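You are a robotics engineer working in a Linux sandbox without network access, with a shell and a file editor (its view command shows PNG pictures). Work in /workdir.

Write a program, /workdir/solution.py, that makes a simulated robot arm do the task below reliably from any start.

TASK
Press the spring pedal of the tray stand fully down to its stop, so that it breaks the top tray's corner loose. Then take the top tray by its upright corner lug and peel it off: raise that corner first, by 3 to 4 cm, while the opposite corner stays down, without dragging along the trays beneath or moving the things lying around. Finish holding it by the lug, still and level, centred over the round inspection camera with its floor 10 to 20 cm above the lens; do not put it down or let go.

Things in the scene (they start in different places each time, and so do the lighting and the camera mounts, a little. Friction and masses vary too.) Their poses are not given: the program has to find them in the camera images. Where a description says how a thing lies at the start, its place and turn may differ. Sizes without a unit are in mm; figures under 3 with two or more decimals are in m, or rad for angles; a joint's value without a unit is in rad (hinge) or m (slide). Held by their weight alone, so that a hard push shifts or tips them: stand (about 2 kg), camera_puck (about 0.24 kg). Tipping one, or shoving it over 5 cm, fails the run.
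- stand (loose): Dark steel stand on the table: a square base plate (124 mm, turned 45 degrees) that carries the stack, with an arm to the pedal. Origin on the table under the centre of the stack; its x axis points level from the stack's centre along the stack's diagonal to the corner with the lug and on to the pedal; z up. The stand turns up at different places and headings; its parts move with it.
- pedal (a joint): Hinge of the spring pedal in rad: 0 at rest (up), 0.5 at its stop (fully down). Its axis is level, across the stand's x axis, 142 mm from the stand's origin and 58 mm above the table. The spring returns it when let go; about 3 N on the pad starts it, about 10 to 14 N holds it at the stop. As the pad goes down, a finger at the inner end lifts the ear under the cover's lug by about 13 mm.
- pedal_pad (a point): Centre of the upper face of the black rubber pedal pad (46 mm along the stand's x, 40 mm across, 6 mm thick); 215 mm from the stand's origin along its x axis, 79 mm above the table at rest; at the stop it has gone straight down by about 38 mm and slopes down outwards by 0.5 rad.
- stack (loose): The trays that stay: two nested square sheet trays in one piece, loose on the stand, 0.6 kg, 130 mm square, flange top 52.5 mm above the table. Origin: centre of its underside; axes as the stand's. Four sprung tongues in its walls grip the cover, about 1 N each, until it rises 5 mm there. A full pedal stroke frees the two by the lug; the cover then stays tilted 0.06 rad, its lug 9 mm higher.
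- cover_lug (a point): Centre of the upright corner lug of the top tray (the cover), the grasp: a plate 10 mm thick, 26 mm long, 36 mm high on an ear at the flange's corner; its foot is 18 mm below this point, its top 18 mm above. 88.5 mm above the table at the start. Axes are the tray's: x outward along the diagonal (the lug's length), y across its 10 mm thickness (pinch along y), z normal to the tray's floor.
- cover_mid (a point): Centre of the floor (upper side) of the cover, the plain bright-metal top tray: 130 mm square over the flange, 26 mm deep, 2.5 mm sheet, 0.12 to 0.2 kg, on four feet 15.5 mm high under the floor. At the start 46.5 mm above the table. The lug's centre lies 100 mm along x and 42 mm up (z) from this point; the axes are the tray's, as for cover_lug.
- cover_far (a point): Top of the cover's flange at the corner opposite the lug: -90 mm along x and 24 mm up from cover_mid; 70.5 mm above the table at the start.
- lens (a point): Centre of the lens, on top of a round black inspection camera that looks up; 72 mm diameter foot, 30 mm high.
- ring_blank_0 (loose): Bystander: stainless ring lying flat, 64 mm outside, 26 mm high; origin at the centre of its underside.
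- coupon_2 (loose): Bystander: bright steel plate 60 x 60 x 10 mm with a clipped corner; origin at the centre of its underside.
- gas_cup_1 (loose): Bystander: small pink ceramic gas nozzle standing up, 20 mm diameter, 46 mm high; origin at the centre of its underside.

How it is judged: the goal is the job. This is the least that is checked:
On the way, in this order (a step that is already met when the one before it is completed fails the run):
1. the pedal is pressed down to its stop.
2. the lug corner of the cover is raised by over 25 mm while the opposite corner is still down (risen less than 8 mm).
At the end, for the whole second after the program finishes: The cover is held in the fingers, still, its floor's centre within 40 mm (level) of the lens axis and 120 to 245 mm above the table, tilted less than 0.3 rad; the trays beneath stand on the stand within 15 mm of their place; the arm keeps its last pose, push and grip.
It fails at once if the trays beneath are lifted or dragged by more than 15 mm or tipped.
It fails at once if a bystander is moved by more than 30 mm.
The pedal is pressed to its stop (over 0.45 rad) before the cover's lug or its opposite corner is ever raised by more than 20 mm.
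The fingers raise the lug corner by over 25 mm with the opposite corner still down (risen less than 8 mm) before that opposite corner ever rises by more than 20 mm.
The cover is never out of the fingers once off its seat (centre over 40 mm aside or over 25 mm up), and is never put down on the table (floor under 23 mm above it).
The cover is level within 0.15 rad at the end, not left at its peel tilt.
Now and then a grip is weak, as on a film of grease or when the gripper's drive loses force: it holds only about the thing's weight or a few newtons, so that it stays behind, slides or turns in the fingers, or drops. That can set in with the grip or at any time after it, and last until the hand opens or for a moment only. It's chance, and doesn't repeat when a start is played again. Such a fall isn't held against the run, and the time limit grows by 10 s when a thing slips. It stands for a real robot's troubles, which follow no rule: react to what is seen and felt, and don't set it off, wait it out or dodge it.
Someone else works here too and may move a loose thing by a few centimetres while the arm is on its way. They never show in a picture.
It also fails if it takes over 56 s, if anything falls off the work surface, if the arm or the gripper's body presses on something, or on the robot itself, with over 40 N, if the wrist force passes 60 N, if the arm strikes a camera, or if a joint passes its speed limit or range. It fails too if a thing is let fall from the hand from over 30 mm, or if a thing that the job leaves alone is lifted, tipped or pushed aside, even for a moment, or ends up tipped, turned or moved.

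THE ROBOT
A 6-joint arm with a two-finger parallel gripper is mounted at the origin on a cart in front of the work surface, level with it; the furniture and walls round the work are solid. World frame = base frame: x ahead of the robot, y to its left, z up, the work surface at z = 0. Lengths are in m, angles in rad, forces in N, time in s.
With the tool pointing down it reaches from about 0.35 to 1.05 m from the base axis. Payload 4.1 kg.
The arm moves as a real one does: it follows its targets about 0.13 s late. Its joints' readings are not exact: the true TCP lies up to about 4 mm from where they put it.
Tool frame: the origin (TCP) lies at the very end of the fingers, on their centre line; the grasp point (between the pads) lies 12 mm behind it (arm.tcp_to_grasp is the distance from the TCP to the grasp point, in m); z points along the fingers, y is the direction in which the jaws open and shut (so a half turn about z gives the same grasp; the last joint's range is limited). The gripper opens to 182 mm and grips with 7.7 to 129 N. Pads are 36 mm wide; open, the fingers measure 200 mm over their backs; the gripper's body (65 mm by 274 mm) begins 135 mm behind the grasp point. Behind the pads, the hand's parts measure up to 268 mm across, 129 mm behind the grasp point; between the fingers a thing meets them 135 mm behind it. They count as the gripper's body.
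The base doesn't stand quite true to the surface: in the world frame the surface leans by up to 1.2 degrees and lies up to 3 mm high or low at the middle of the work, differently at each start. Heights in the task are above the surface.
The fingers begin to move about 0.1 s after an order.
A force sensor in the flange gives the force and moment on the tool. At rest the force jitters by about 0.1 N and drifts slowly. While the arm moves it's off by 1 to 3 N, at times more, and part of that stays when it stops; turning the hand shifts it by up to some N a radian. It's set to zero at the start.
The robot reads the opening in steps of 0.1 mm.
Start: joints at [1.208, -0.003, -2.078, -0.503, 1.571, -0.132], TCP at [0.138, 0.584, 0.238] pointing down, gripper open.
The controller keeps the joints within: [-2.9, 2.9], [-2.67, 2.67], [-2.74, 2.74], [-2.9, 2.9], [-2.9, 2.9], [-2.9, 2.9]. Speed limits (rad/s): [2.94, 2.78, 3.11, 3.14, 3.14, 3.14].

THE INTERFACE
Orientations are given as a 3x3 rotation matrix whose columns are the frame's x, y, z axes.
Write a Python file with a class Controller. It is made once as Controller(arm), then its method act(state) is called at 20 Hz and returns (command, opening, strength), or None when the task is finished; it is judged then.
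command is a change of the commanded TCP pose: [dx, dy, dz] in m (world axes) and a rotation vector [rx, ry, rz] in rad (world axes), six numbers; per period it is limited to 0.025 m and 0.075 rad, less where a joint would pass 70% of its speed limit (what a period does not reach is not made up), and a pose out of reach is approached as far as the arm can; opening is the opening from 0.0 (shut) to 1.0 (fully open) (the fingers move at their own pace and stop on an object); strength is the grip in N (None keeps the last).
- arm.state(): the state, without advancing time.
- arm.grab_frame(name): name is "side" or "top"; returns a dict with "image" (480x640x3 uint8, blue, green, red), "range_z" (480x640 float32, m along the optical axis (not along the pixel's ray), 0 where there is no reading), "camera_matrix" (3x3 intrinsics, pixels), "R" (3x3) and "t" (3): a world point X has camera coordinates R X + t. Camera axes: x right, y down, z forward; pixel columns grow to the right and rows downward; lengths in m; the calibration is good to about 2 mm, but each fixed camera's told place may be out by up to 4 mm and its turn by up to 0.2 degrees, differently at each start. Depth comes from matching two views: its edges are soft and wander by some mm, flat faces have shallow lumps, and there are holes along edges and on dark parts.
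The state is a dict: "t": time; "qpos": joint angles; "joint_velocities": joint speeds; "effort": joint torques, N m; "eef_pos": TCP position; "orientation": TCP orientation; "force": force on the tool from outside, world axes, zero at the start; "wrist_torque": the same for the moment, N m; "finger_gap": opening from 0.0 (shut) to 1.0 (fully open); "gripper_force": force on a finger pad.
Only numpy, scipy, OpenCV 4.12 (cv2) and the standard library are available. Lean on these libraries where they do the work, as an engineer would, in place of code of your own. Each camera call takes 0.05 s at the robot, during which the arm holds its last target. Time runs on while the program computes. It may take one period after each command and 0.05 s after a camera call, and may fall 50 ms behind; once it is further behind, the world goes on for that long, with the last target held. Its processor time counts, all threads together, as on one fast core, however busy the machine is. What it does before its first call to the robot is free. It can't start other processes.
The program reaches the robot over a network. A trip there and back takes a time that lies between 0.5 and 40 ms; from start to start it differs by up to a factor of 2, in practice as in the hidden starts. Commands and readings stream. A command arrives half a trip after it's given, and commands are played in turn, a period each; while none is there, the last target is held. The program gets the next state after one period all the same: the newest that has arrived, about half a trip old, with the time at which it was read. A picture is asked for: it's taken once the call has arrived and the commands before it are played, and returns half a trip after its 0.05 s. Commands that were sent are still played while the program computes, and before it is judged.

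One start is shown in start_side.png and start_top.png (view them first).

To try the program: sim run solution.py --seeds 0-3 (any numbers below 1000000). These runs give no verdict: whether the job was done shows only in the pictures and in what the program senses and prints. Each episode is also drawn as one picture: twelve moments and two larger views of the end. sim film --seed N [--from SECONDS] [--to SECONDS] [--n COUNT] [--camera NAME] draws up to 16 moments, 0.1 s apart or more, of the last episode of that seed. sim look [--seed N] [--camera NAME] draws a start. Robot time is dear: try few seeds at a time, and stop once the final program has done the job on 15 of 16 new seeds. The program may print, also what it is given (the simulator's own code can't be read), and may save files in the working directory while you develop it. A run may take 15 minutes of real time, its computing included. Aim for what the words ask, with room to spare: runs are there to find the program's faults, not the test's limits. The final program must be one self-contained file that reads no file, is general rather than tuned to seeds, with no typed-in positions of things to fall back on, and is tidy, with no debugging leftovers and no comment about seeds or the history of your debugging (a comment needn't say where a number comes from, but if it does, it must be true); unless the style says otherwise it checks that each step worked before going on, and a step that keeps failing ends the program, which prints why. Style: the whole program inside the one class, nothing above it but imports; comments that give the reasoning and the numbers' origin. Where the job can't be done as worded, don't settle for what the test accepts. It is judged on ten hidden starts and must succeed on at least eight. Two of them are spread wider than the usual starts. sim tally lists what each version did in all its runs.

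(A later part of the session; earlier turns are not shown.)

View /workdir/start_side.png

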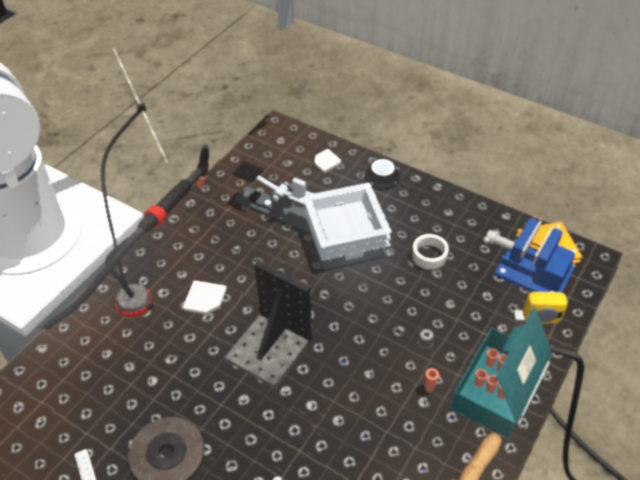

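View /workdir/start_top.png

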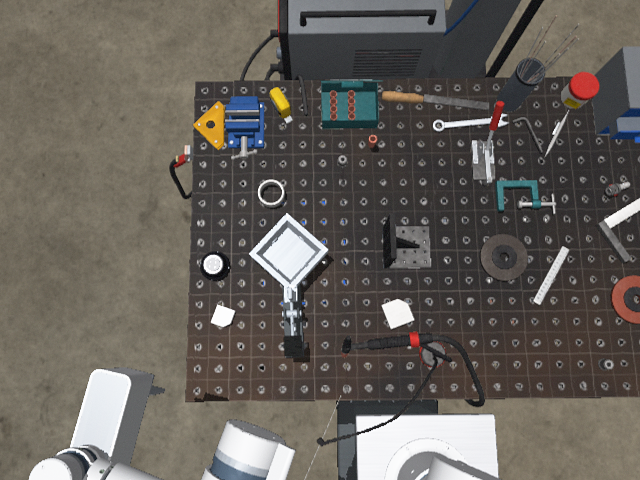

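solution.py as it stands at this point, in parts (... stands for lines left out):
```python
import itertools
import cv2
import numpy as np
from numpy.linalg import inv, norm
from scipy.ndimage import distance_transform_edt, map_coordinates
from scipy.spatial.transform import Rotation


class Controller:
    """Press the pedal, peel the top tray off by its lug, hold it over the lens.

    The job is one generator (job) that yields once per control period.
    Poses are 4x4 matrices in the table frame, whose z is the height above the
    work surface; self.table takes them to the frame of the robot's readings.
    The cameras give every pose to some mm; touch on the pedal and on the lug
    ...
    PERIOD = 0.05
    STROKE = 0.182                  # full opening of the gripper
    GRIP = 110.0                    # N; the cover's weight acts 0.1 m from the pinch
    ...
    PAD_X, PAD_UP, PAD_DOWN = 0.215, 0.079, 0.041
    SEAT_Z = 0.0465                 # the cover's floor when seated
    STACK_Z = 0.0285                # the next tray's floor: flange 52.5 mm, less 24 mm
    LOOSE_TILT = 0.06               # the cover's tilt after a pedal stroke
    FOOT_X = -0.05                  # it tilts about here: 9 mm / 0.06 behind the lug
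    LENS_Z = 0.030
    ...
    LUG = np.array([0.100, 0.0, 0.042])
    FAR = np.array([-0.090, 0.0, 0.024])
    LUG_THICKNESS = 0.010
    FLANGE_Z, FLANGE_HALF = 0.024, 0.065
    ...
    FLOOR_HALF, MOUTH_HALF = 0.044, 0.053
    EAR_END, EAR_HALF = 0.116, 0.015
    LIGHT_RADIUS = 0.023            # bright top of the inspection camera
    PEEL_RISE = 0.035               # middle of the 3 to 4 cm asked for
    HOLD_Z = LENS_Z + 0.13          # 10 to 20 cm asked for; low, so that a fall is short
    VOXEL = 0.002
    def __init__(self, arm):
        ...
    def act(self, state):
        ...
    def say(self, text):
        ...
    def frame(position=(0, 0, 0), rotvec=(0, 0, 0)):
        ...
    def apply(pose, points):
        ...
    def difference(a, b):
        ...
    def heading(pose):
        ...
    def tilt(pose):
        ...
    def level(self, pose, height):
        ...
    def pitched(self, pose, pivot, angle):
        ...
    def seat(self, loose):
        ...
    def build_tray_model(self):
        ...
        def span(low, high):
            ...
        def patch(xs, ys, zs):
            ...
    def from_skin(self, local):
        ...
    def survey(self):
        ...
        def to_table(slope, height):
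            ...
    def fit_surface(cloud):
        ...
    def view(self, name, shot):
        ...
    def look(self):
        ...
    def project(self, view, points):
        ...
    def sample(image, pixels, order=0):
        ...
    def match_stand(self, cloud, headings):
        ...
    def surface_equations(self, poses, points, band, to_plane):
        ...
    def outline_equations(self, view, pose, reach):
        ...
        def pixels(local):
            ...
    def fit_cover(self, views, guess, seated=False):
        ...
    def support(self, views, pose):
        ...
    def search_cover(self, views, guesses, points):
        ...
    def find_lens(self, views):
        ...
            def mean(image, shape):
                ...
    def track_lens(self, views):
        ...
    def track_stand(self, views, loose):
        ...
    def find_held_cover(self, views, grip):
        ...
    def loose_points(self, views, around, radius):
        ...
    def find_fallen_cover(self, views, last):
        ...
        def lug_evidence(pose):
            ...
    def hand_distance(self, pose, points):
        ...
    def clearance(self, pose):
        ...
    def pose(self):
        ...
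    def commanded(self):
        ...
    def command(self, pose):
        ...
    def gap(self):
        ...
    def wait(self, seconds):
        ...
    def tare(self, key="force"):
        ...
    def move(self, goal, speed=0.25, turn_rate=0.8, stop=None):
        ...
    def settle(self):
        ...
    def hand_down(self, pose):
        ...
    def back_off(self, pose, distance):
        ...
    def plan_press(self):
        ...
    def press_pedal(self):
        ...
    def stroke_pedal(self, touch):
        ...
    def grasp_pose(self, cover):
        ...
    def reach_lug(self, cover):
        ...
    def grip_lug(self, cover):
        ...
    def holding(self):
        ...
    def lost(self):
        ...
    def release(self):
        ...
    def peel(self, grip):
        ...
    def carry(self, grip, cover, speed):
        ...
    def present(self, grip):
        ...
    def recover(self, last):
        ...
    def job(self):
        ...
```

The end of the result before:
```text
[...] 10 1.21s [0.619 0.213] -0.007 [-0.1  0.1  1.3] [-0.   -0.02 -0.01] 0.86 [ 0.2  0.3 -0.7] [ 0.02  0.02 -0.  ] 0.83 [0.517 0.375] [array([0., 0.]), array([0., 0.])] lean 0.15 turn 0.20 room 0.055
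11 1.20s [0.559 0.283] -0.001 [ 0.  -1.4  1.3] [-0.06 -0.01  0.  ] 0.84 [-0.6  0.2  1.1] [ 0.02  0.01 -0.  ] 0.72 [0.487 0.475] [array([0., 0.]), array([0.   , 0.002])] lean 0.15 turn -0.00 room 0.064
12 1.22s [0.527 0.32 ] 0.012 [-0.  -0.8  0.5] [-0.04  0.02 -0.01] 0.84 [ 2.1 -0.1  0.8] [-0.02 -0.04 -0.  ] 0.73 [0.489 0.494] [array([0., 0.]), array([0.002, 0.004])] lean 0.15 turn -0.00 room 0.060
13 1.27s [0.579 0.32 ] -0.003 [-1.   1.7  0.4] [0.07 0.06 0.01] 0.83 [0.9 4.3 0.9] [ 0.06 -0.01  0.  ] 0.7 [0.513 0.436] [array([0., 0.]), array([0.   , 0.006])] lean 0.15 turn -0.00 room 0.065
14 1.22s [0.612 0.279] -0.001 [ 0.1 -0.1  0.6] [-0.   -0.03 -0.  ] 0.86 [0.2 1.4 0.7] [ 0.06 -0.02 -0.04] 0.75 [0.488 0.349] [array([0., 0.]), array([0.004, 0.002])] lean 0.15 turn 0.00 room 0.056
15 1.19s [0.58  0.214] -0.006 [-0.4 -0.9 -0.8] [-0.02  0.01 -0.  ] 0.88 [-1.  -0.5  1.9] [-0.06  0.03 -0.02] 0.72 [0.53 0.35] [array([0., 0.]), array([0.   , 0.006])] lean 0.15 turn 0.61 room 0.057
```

```bash
cd /workdir; cat > mk.sh <<'E'
#!/bin/bash
# builds dev.py = solution + logging subclass (+ optional extra file)
sed 's/^class Controller:/class Base:/' solution.py > dev.py
cat >> dev.py <<'X'

import pickle,os,time
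class Logged(Base):
    def __init__(s,arm):
        s.L=[];s.F=[];s.said=[]
        class A:
            tcp_to_grasp=arm.tcp_to_grasp
            state=staticmethod(arm.state)
            @staticmethod
            def grab_frame(n):
                f=arm.grab_frame(n);s.F.append((n,f,s.state,s.table.copy(),getattr(s,'stand',None),getattr(s,'G',None)));return f
        super().__init__(A)
    def present(s,grip):
        s.G=grip.copy();return (yield from super().present(grip))
    def peel(s,grip):
        s.G=grip.copy();return (yield from super().peel(grip))
    def act(s,st):
        r=super().act(st)
        g=s.steps;names=[]
        while g is not None and g.gi_frame is not None:
            names.append(g.gi_code.co_name);g=g.gi_yieldfrom
        s.L.append(('/'.join(names[1:]),st,s.target.copy(),s.opening,s.table.copy()))
        if r is None:
            n='/workdir/log/r%d_%d.pkl'%(time.time()%100000,os.getpid());print(n)
            pickle.dump(dict(L=s.L,F=s.F,stand=getattr(s,'stand',None),cams=s.cameras),open(n,'wb'))
        return r
X
if [ -n "$1" ]; then cat $1 >> dev.py; else echo "class Controller(Logged): pass" >> dev.py; fi
E
chmod +x mk.sh; ./mk.sh; sim run dev.py --seeds 1-4
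```

```text
seed 1: ran (27.03 s, 3.42 s of it while the program computed)
  peaks (forces smoothed over 0.04 s; joint_speed as a share of its limit): {'wrist_N': 32.11, 'joint_speed': 0.24}
  printed:
      0.0 s  stand at [0.572 0.341], heading -2.93; lens at [0.498 0.489]
      9.9 s  pedal at its stop, -3.3 mm from where expected
     19.9 s  peeled: lug seen 37 mm up, far corner -3 mm
     22.5 s  cover seen 163 mm from the lens axis, 82 mm above it, tilted 0.04 rad
     25.1 s  cover seen 3 mm from the lens axis, 130 mm above it, tilted 0.06 rad
     25.1 s  done
    /workdir/log/r17749_1285.pkl
seed 2: ran (26.93 s, 2.44 s of it while the program computed)
  peaks (forces smoothed over 0.04 s; joint_speed as a share of its limit): {'wrist_N': 32.79, 'joint_speed': 0.23}; upsets: ['camera_puck was moved 19 mm at 6.0 s']
  printed:
      0.0 s  stand at [0.599 0.217], heading 2.70; lens at [0.519 0.455]
      9.2 s  pedal at its stop, -1.4 mm from where expected
     11.7 s  lens now at [0.535 0.447]
     19.2 s  peeled: lug seen 37 mm up, far corner -6 mm
     21.6 s  cover seen 238 mm from the lens axis, 81 mm above it, tilted 0.02 rad
     24.9 s  cover seen 4 mm from the lens axis, 132 mm above it, tilted 0.04 rad
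     24.9 s  done
    /workdir/log/r17747_1287.pkl
seed 3: ran (29.56 s, 3.77 s of it while the program computed)
  peaks (forces smoothed over 0.04 s; joint_speed as a share of its limit): {'wrist_N': 34.0, 'joint_speed': 0.27}; upsets: ['camera_puck was moved 25 mm at 4.4 s']
  printed:
      0.0 s  stand at [0.557 0.262], heading 3.08; lens at [0.513 0.48 ]
     10.0 s  pedal at its stop, -5.2 mm from where expected
     12.5 s  lens now at [0.499 0.502]
     20.0 s  peeled: lug seen 35 mm up, far corner -2 mm
     22.6 s  cover seen 250 mm from the lens axis, 81 mm above it, tilted 0.03 rad
     26.1 s  cover seen 2 mm from the lens axis, 131 mm above it, tilted 0.07 rad
     26.1 s  it has turned 0.07 rad in the fingers
     27.7 s  cover seen 1 mm from the lens axis, 132 mm above it, tilted 0.05 rad
     27.7 s  done
    /workdir/log/r17752_1286.pkl
seed 4: ran (26.92 s, 2.83 s of it while the program computed)
  peaks (forces smoothed over 0.04 s; joint_speed as a share of its limit): {'wrist_N': 29.97, 'joint_speed': 0.23}
  printed:
      0.0 s  stand at [0.585 0.272], heading 2.69; lens at [0.537 0.446]
      9.9 s  pedal at its stop, -0.5 mm from where expected
     20.0 s  peeled: lug seen 35 mm up, far corner -4 mm
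     22.4 s  cover seen 181 mm from the lens axis, 82 mm above it, tilted 0.03 rad
     25.1 s  cover seen 2 mm from the lens axis, 132 mm above it, tilted 0.04 rad
     25.1 s  done
    /workdir/log/r17752_1289.pkl
seed 1 drawn, picture: /workdir/pics/film_21_1.png
seed 2 drawn, picture: /workdir/pics/film_21_2.png
seed 3 drawn, picture: /workdir/pics/film_21_3.png
seed 4 drawn, picture: /workdir/pics/film_21_4.png
4 run
```

View /workdir/pics/film_21_3.png

```bash
cd /workdir; cat > l3.py <<'E'
import pickle,sys,numpy as np
np.set_printoptions(precision=1,suppress=True,linewidth=200)
d=pickle.load(open(sys.argv[1],'rb'));keys=sys.argv[2].split(',');step=int(sys.argv[3])
f0=None
for i,(ph,st,cmd,op,tab) in enumerate(d['L']):
    if not any(k in ph for k in keys):f0=None;continue
    Si=np.linalg.inv(tab@d['stand']);R=Si[:3,:3]
    if f0 is None:f0=st['force'];m0=st['wrist_torque']
    if i%step:continue
    print(ph,'%.2f'%st['t'],(Si@np.r_[st['eef_pos'],1])[:3]*1000,R@(st['eef_pos']-cmd[:3,3])*1000,'F',R@(st['force']-f0),'M(cNm)',R@(st['wrist_torque']-m0)*100,'%.1f %.1f %.0f'%(op*1000,st['finger_gap']*182,st['gripper_force']))
E
python3 l3.py log/r17752_1286.pkl peel,present 3;  python3 l3.py log/r17749_1285.pkl grip_lug,peel 4; sim tally
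```

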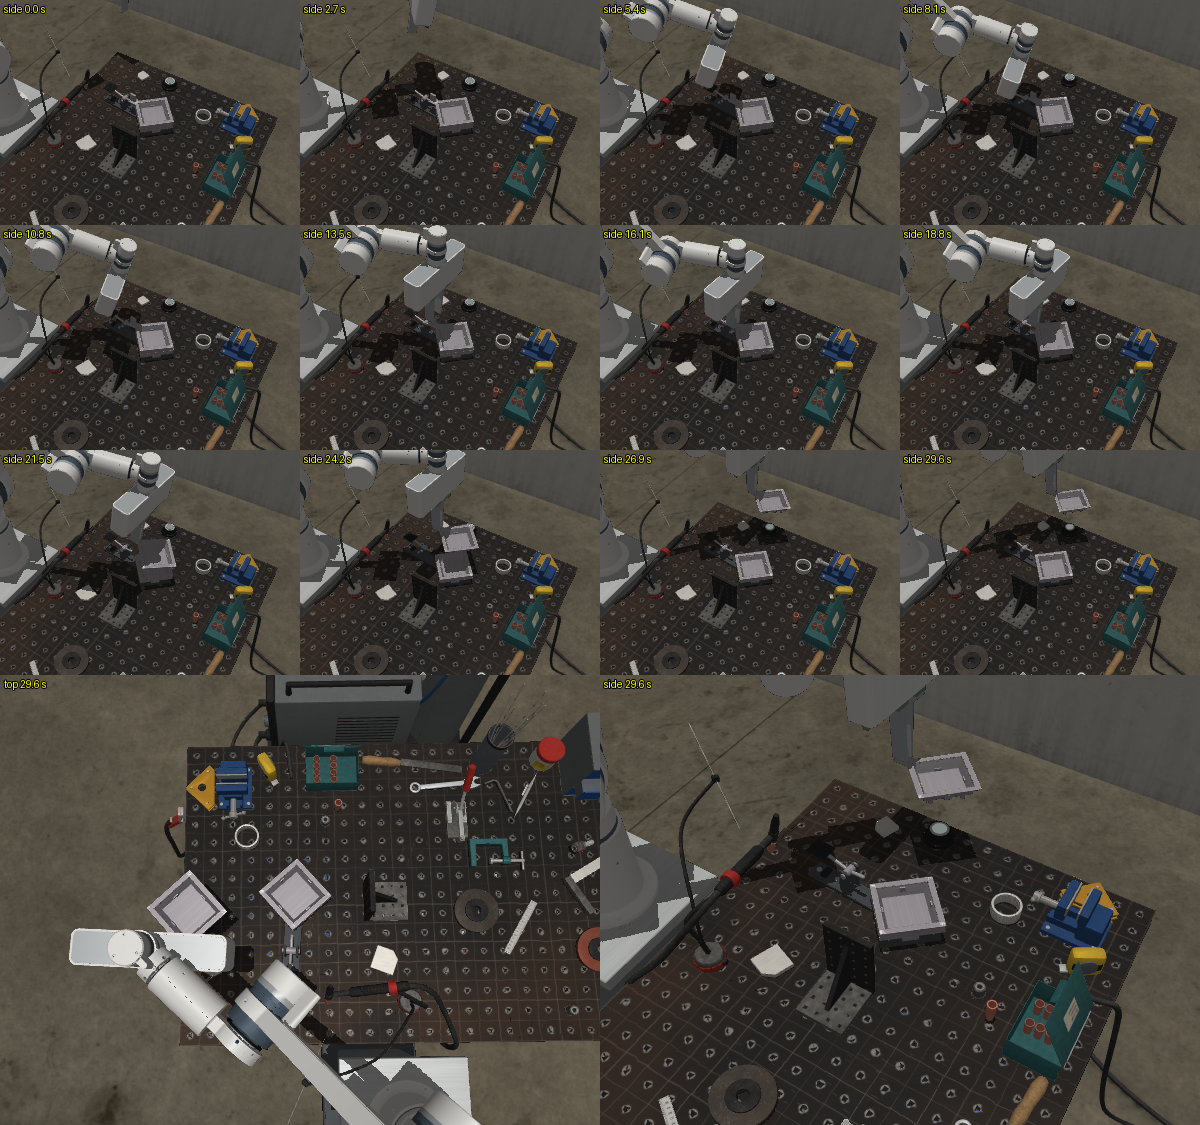

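```text
peel/peel 17.30 [96.7 -0.8 88.7] [-0.  -0.8  0.4] F [0. 0. 0.] M(cNm) [0. 0. 0.] 0.0 9.5 110
peel/peel 17.45 [96.7 -0.8 88.7] [-0.  -0.8 -0.7] F [-0.1  0.  -0.3] M(cNm) [-1.5  0.4  0.3] 0.0 9.5 110
peel/peel 17.60 [96.7 -0.8 88.7] [-0.  -0.8 -2. ] F [-0.2 -0.2 -0.2] M(cNm) [-1.2  0.7  0.8] 0.0 9.5 110
peel/peel 17.75 [96.5 -0.9 89.5] [-0.  -0.9 -2.6] F [-0.9 -1.  -1.4] M(cNm) [-18.3 -14.7   6.7] 0.0 9.5 110
peel/peel 17.90 [98.8  0.3 90.1] [ 3.3  0.5 -3.8] F [-4.2 -1.5 -1.8] M(cNm) [-46.1 116.5  14.4] 0.0 9.5 110
peel/peel 18.05 [100.5   1.   90.8] [ 7.3  2.  -5.6] F [-0.5  0.  -2.6] M(cNm) [-11.7   8.8   4.3] 0.0 9.5 110
peel/peel 18.20 [97.1 -0.7 94.5] [ 5.6  0.7 -4.2] F [-0.7  2.  -2.8] M(cNm) [ 38.3 -27.4  -4.9] 0.0 9.5 110
peel/peel 18.35 [93.9 -3.6 98.4] [ 3.  -3.2 -1.9] F [-1.3 -0.7 -2.2] M(cNm) [7.7 2.1 1.8] 0.0 9.5 110
peel/peel 18.50 [ 91.7  -2.  100.7] [ 0.6 -2.5 -1.2] F [-1.3  0.5 -3. ] M(cNm) [16.8  5.1 -0.1] 0.0 9.5 110
peel/peel 18.65 [ 91.3  -0.2 102.2] [-0.  -0.6 -1.7] F [-1.  -0.4 -3.3] M(cNm) [16.6  7.2  0.3] 0.0 9.5 110
peel/peel 18.80 [ 91.3   0.2 104.2] [ 0.   0.1 -1.9] F [-0.8 -0.5 -3.2] M(cNm) [14.8 12.4  0.6] 0.0 9.5 110
peel/peel 18.95 [ 91.1  -0.3 106.5] [ 0.2 -0.  -1.8] F [-0.9 -0.1 -3.3] M(cNm) [16.8 16.1 -0.4] 0.0 9.5 110
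peel/peel 19.10 [ 90.6  -0.7 108.7] [ 0.4 -0.3 -1.5] F [-0.8  0.  -3.2] M(cNm) [15.3 17.9 -0.1] 0.0 9.5 110
peel/peel 19.25 [ 90.   -0.8 110.8] [ 0.3 -0.5 -0.9] F [-0.5  0.4 -2.4] M(cNm) [16.9 22.4  1.2] 0.0 9.5 110
peel/peel 19.40 [ 89.3  -0.9 112.7] [ 0.  -0.6  0.1] F [-0.7  0.9 -3. ] M(cNm) [17.1 23.9  0.7] 0.0 9.5 110
peel/peel 19.55 [ 88.7  -0.9 114.1] [-0.4 -0.7  1.2] F [-1.2  0.3 -3.3] M(cNm) [16.9 25.   0.8] 0.0 9.5 110
peel/peel 19.70 [ 88.4  -0.9 114.9] [-0.9 -0.8  2.4] F [-1.3  0.  -2.8] M(cNm) [15.5 27.7 -0.7] 0.0 9.5 110
peel/peel 19.85 [ 88.4  -0.9 115.1] [-1.1 -0.8  3. ] F [-1.1  0.4 -2.9] M(cNm) [15.8 26.4  0. ] 0.0 9.5 110
present/present/carry/move 20.00 [ 88.6  -0.8 114.5] [-0.9 -0.8  2.5] F [-0.5 -0.7 -2.1] M(cNm) [15.4 25.9  0.8] 0.0 9.5 110
present/present/carry/move 20.35 [ 89.2  -0.6 112.9] [-0.3 -0.5 -2.4] F [ 0.3  0.1 -2.9] M(cNm) [17.3 26.2 -0.3] 0.0 9.5 110
present/present/carry/move 20.50 [ 90.3  -0.2 112.6] [ 1.   0.1 -9.4] F [-0.6  0.  -3.4] M(cNm) [14.5 30.1  1.2] 0.0 9.5 110
present/present/carry/move 20.65 [ 91.4   0.3 117.8] [  2.3   0.8 -12.8] F [-0.4  0.1 -3.6] M(cNm) [14.6 29.4  0.9] 0.0 9.5 110
present/present/carry/move 20.80 [ 89.1  -0.6 129.1] [  0.2   0.  -10.1] F [-0.9  0.  -3.5] M(cNm) [16.9 28.4  1.1] 0.0 9.5 110
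present/present/carry/move 20.95 [ 88.4  -0.9 138.6] [-0.4 -0.1 -7.2] F [-1.4 -0.2 -2.4] M(cNm) [14.4 26.   0.6] 0.0 9.5 110
present/present/carry/move 21.10 [ 88.1  -0.9 145.8] [-0.6 -0.1 -3.4] F [-0.1  0.1 -2.6] M(cNm) [17.3 26.4 -0.3] 0.0 9.5 110
present/present/carry/move 21.25 [ 87.9  -1.  149.7] [-1.1 -0.2  0.5] F [-0.5  0.6 -2.5] M(cNm) [17.  24.7 -0.1] 0.0 9.5 110
present/present/carry/move 21.40 [ 87.2  -1.3 151.4] [-3.4 -0.4  3.3] F [ 0.1  0.6 -4.1] M(cNm) [21.6 10.1 -1.1] 0.0 9.5 110
present/present/carry/move 21.55 [ 84.   -1.5 153. ] [-9.  -0.6  6.6] F [-0.5  0.2 -2.7] M(cNm) [21.6 25.1  0. ] 0.0 9.5 110
present/present/carry/move 21.70 [ 87.1  -0.8 150.6] [-8.3  0.1  6. ] F [-1.5 -0.2 -1.7] M(cNm) [19.1  6.8 -0.1] 0.0 9.5 110
present/present/carry/move 21.85 [ 90.2  -0.8 148.7] [-6.7  0.1  5.1] F [-1.7 -0.4 -2. ] M(cNm) [16.2 -8.3 -0.4] 0.0 9.5 110
present/present/settle 22.00 [ 93.   -0.7 146.7] [-4.2  0.1  3.4] F [-0.7 -0.3 -3.4] M(cNm) [ 16.4 -20.7  -0.3] 0.0 9.5 110
present/present/settle 22.15 [ 94.6  -0.6 145.5] [-2.7  0.3  2.2] F [-0.8  0.6 -2.9] M(cNm) [ 18.3 -21.8   1.3] 0.0 9.5 110
present/present/settle 22.30 [ 95.5  -1.2 145.2] [-1.8 -0.4  1.8] F [-1.  -0.2 -2.2] M(cNm) [ 15.9 -19.1  -0.3] 0.0 9.5 110
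present/present/settle 22.45 [ 96.4  -1.5 144.7] [-0.9 -0.6  1.3] F [-0.3 -0.1 -1.9] M(cNm) [ 15.9 -22.2   1.1] 0.0 9.5 110
present/present/carry/move 23.26 [ 97.1  -1.4 144.1] [-0.4  0.3  0.6] F [-1.  -0.1 -2. ] M(cNm) [ 15.7 -20.4  -0. ] 0.0 9.5 110
present/present/carry/move 23.41 [ 97.3  -1.6 144.1] [-1.5  4.3 -0.2] F [-1.3  0.5 -2.6] M(cNm) [ 19.8 -15.8  -0. ] 0.0 9.5 110
present/present/carry/move 23.56 [ 99.5  -4.9 144.2] [-1.7  8.6 -1.8] F [-1.1 -0.2 -2.5] M(cNm) [ 18.7 -17.6  -0.1] 0.0 9.5 110
present/present/carry/move 23.71 [103.1 -11.5 145. ] [-1.5 13.  -3.3] F [-0.3  0.7 -3.1] M(cNm) [ 24.4 -26.9  -1.5] 0.0 9.5 110
present/present/carry/move 23.86 [104.5 -23.1 149.6] [-4.4 15.3 -1.7] F [-1.1 -0.4 -2.5] M(cNm) [ 18.7 -18.6  -1.2] 0.0 9.5 110
present/present/carry/move 24.01 [107.9 -36.4 152.1] [-6.1 18.3 -2.5] F [-1.4  0.3 -2.4] M(cNm) [ 18.2 -19.4  -1.7] 0.0 9.5 110
present/present/carry/move 24.16 [113.1 -52.5 154.9] [-6.6 20.6 -3.6] F [-0.4  1.1 -3. ] M(cNm) [ 19.1 -20.6   0.7] 0.0 9.5 110
present/present/carry/move 24.31 [118.7 -70.8 158.6] [-7.1 22.1 -4. ] F [-0.7  0.3 -3.4] M(cNm) [ 16.6 -19.8  -1.4] 0.0 9.5 110
present/present/carry/move 24.46 [124.5 -90.  162.8] [-7.7 23.5 -4.3] F [-0.6  0.5 -2.2] M(cNm) [ 17.2 -21.6  -1.1] 0.0 9.5 110
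present/present/carry/move 24.61 [ 131.  -110.6  167. ] [-7.7 23.7 -4.4] F [-1.2  0.1 -2.4] M(cNm) [ 15.7 -19.7  -1.2] 0.0 9.5 110
present/present/carry/move 24.76 [ 137.5 -131.5  171.4] [-7.6 23.3 -4.3] F [-1.   1.3 -2.2] M(cNm) [ 14.4 -20.1   1.1] 0.0 9.5 110
present/present/carry/move 24.91 [ 143.8 -152.   175.7] [-7.2 22.2 -4.1] F [-0.7  0.2 -2.7] M(cNm) [ 15.  -22.5   0.9] 0.0 9.5 110
present/present/carry/move 25.06 [ 149.9 -171.5  179.8] [-6.6 20.3 -3.7] F [-0.7 -1.3 -1.9] M(cNm) [ 13.5 -21.8   1.3] 0.0 9.5 110
present/present/carry/move 25.21 [ 155.5 -189.5  183.6] [-5.9 17.9 -3.2] F [-0.9 -0.  -2.4] M(cNm) [ 12.4 -20.8   0.9] 0.0 9.5 110
present/present/carry/move 25.36 [ 160.5 -205.5  187. ] [-4.9 14.9 -2.5] F [-1.7  0.2 -2.5] M(cNm) [ 11.3 -21.2  -0.6] 0.0 9.5 110
present/present/carry/move 25.51 [ 164.6 -218.8  189.8] [-3.8 11.4 -1.8] F [-0.3  0.4 -2.4] M(cNm) [ 11.3 -23.4  -0.6] 0.0 9.5 110
present/present/carry/move 25.66 [ 167.9 -229.2  192. ] [-2.6  7.6 -1. ] F [-0.9 -0.4 -1.8] M(cNm) [ 11.6 -22.2   0.2] 0.0 9.5 110
present/present/carry/move 25.81 [ 170.1 -236.3  193.5] [-1.4  3.5 -0.1] F [-1.4 -0.8 -2.4] M(cNm) [ 10.3 -22.4   1.5] 0.0 9.5 110
present/present/settle 25.96 [ 171.2 -239.9  194.2] [-0.3  0.1  0.6] F [-0.9  0.2 -3.2] M(cNm) [ 11.1 -21.9   0.6] 0.0 9.5 110
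present/present/carry/move 26.11 [ 171.4 -240.4  194.3] [-0.2 -0.4  1. ] F [-0.9  0.1 -3.1] M(cNm) [ 16.1 -20.5  -0.4] 0.0 9.5 110
present/present/carry/move 26.98 [ 171.1 -240.1  194.3] [-1.3  0.1  4.1] F [-1.6  0.5 -3.3] M(cNm) [ 15.1 -18.4  -0.5] 0.0 9.5 110
present/present/carry/move 27.13 [ 168.1 -244.1  197. ] [-5.2 -3.8 10. ] F [-1.2  0.1 -1.1] M(cNm) [  7.  -14.5   0.9] 0.0 9.5 110
present/present/settle 27.28 [ 171.9 -242.6  190.6] [-1.5 -2.2  3.9] F [ 0.3 -0.2 -3. ] M(cNm) [ 16.  -39.3  -0.7] 0.0 9.5 110
present/present/settle 27.43 [ 173.4 -241.5  187.9] [ 0.1 -1.2  1.2] F [-0.   0.1 -3.3] M(cNm) [ 17.2 -39.3  -0.9] 0.0 9.5 110
present/present/settle 27.58 [ 173.  -241.6  188.1] [-0.3 -1.2  1.4] F [-0.5  0.  -3. ] M(cNm) [ 14.9 -38.2  -1.5] 0.0 9.5 110
grip_lug/tare 13.19 [ 93.7  -0.4 136.4] [-0.1 -0.4  0.6] F [ 0.1 -0.2 -0.3] M(cNm) [-0.8  1.4 -0.6] 42.0 42.0 0
grip_lug/move 13.39 [ 93.6  -0.4 136.5] [-0.4 -0.4  2.7] F [ 0.1 -0.2 -0.1] M(cNm) [ 0.4 -0.2 -1. ] 42.0 42.0 0
grip_lug/move 13.59 [ 91.8  -0.8 136.1] [-2.5 -0.8  7.8] F [-0.2  0.6 -0.3] M(cNm) [-0.6 -1.4 -1.5] 42.0 42.0 0
grip_lug/move 13.79 [ 88.9  -1.5 132.6] [-5.9 -1.5 12.4] F [-1.6 -0.2 -0.8] M(cNm) [-3.3  3.3 -0.4] 42.0 42.0 0
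grip_lug/move 13.99 [ 92.9  -0.5 121. ] [-2.5 -0.5 10.3] F [-1.2  0.6 -0.5] M(cNm) [ 0.2 -1.4  0.3] 42.0 42.0 0
grip_lug/move 14.19 [ 94.5  -0.  110.4] [-1.4 -0.   9.1] F [-1.4  0.4  0.4] M(cNm) [-1.3 -0.9  0.6] 42.0 42.0 0
grip_lug/move 14.39 [ 95.4   0.2 101. ] [-1.   0.2  7.3] F [ 0.1  0.4 -0.7] M(cNm) [-1.4 -0.6 -1. ] 42.0 42.0 0
grip_lug/move 14.59 [95.9  0.4 93.6] [-0.7  0.4  4.6] F [-0.9 -0.5 -1. ] M(cNm) [-1.4  0.4  2.3] 42.0 42.0 0
grip_lug/settle 14.79 [96.2  0.5 89.4] [-0.5  0.5  1.5] F [-0.7  0.5 -0.6] M(cNm) [-0.8  0.5 -0.4] 42.0 42.0 0
grip_lug/tare 14.99 [96.1  0.5 88.7] [-0.6  0.5  0.8] F [-0.6 -0.4 -0.5] M(cNm) [-3.  -0.1 -0.2] 42.0 42.0 0
grip_lug 15.19 [96.   0.5 88.7] [-0.7  0.5  0.8] F [-0.3  0.  -0.6] M(cNm) [-0.6 -0.3 -0.7] 40.8 42.0 0
grip_lug 15.39 [96.   0.5 88.7] [-0.7  0.5  0.8] F [-0.2  0.  -0.6] M(cNm) [-1.4  0.   0.1] 36.0 40.3 0
grip_lug 15.59 [96.   0.5 88.7] [-0.7  0.5  0.8] F [-0.5  0.1 -0.7] M(cNm) [-0.8 -0.3 -0.2] 31.2 35.6 0
grip_lug 15.79 [96.   0.5 88.7] [-0.7  0.5  0.8] F [-0.6  0.1 -0.5] M(cNm) [0.2 0.7 0.8] 26.4 30.7 0
grip_lug 15.99 [96.   0.5 88.7] [-0.7  0.5  0.8] F [-0.5  0.2 -0.6] M(cNm) [-2.  -0.6  0.1] 21.6 26.0 0
grip_lug 16.19 [96.   0.5 88.7] [-0.7  0.5  0.8] F [-0.5  0.1 -0.4] M(cNm) [-0.6 -0.2 -1.6] 16.8 21.2 0
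grip_lug 16.39 [96.4 -0.6 88.7] [-0.3 -0.6  0.8] F [-0.2 -0.  -0.8] M(cNm) [-2.9 -0.6 -0.3] 12.0 16.4 0
grip_lug/wait 16.59 [96.5 -0.7 88.7] [-0.2 -0.7  0.8] F [-0.1  0.8 -0.5] M(cNm) [12.4 -6.4  0.3] 0.0 11.5 0
grip_lug/wait 16.79 [96.5 -0.6 88.7] [-0.2 -0.6  0.8] F [-0.1  0.2 -0.5] M(cNm) [-2.7  6.9  1.3] 0.0 9.9 30
grip_lug/wait 16.99 [96.5 -0.6 88.7] [-0.2 -0.6  0.8] F [ 0.1  0.7 -0.5] M(cNm) [ 3.7 -0.2  1. ] 0.0 9.5 110
peel/peel 17.19 [96.5 -0.6 88.7] [-0.2 -0.6  0.4] F [ 0.1  0.4 -0.5] M(cNm) [4.8 1.2 0.8] 0.0 9.5 110
peel/peel 17.39 [96.5 -0.6 88.7] [-0.2 -0.6 -1.2] F [-0.1  0.7 -0.4] M(cNm) [4.  2.3 0.6] 0.0 9.5 110
peel/peel 17.59 [96.5 -0.6 88.7] [-0.1 -0.6 -2.9] F [-0.3  0.4 -0.8] M(cNm) [2.1 5.9 1.2] 0.0 9.5 110
peel/peel 17.79 [98.9  0.  89.5] [ 3.4  0.2 -4.7] F [-5.2  1.   0.4] M(cNm) [ 41.4 147.2 -17.4] 0.0 9.5 110
peel/peel 17.99 [98.9 -0.  92.2] [ 6.3  0.6 -5.3] F [ 0.9  1.  -2.7] M(cNm) [ 29.6 -36.8  -5.5] 0.0 9.5 110
peel/peel 18.19 [93.4 -1.4 98.3] [ 1.7 -0.9 -1.3] F [-1.   0.5 -1. ] M(cNm) [-2.5  0.3 -1.4] 0.0 9.5 110
peel/peel 18.39 [ 92.5  -3.7 101.7] [ 0.6 -4.6  0.7] F [-0.7 -0.2 -2. ] M(cNm) [-11.2  -1.8  -0.1] 0.0 9.5 110
peel/peel 18.59 [ 91.7  -0.7 104. ] [ 0.1 -2.5  0.9] F [-0.8 -0.2 -2.2] M(cNm) [0.1 5.7 2.3] 0.0 9.5 110
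peel/peel 18.79 [ 91.1   1.2 105. ] [-0.1  0.2 -0.9] F [-0.9  0.4 -2.4] M(cNm) [-0.3 10.3 -0. ] 0.0 9.5 110
peel/peel 18.99 [ 90.7   0.5 107.2] [ 0.4  0.4 -2.1] F [-1.2  0.6 -1.8] M(cNm) [-0.2 15.3 -1.6] 0.0 9.5 110
peel/peel 19.19 [ 89.7  -0.4 110.5] [ 0.3 -0.2 -1.3] F [-1.   0.3 -1.6] M(cNm) [-1.4 17.4 -0.7] 0.0 9.5 110
peel/peel 19.39 [ 89.   -0.6 112.9] [-0.  -0.4 -0.3] F [-2.1  0.8 -2.4] M(cNm) [-0.9 21.  -0.3] 0.0 9.5 110
peel/peel 19.59 [ 88.6  -0.6 113.9] [-0.3 -0.4  0.6] F [-1.2  1.  -2.1] M(cNm) [-1.1 19.8 -0.6] 0.0 9.5 110
peel/peel 19.79 [ 88.7  -0.6 114. ] [-0.2 -0.4  0.8] F [-1.   0.6 -2.3] M(cNm) [-0.2 20.9 -1.6] 0.0 9.5 110
version 1, cap.py: 16 runs, on seeds 0-15; peak wrist force 0 N, highest fall 0 mm, largest shift of a thing to be left alone 0 mm
version 2, proto.py: 1 runs, on seeds 0; peak wrist force 30 N, highest fall 0 mm, largest shift of a thing to be left alone 1 mm
version 3, dev.py: 4 runs, on seeds 1-4; peak wrist force 34 N, highest fall 0 mm, largest shift of a thing to be left alone 3 mm
The program as it stands hasn't run.
```

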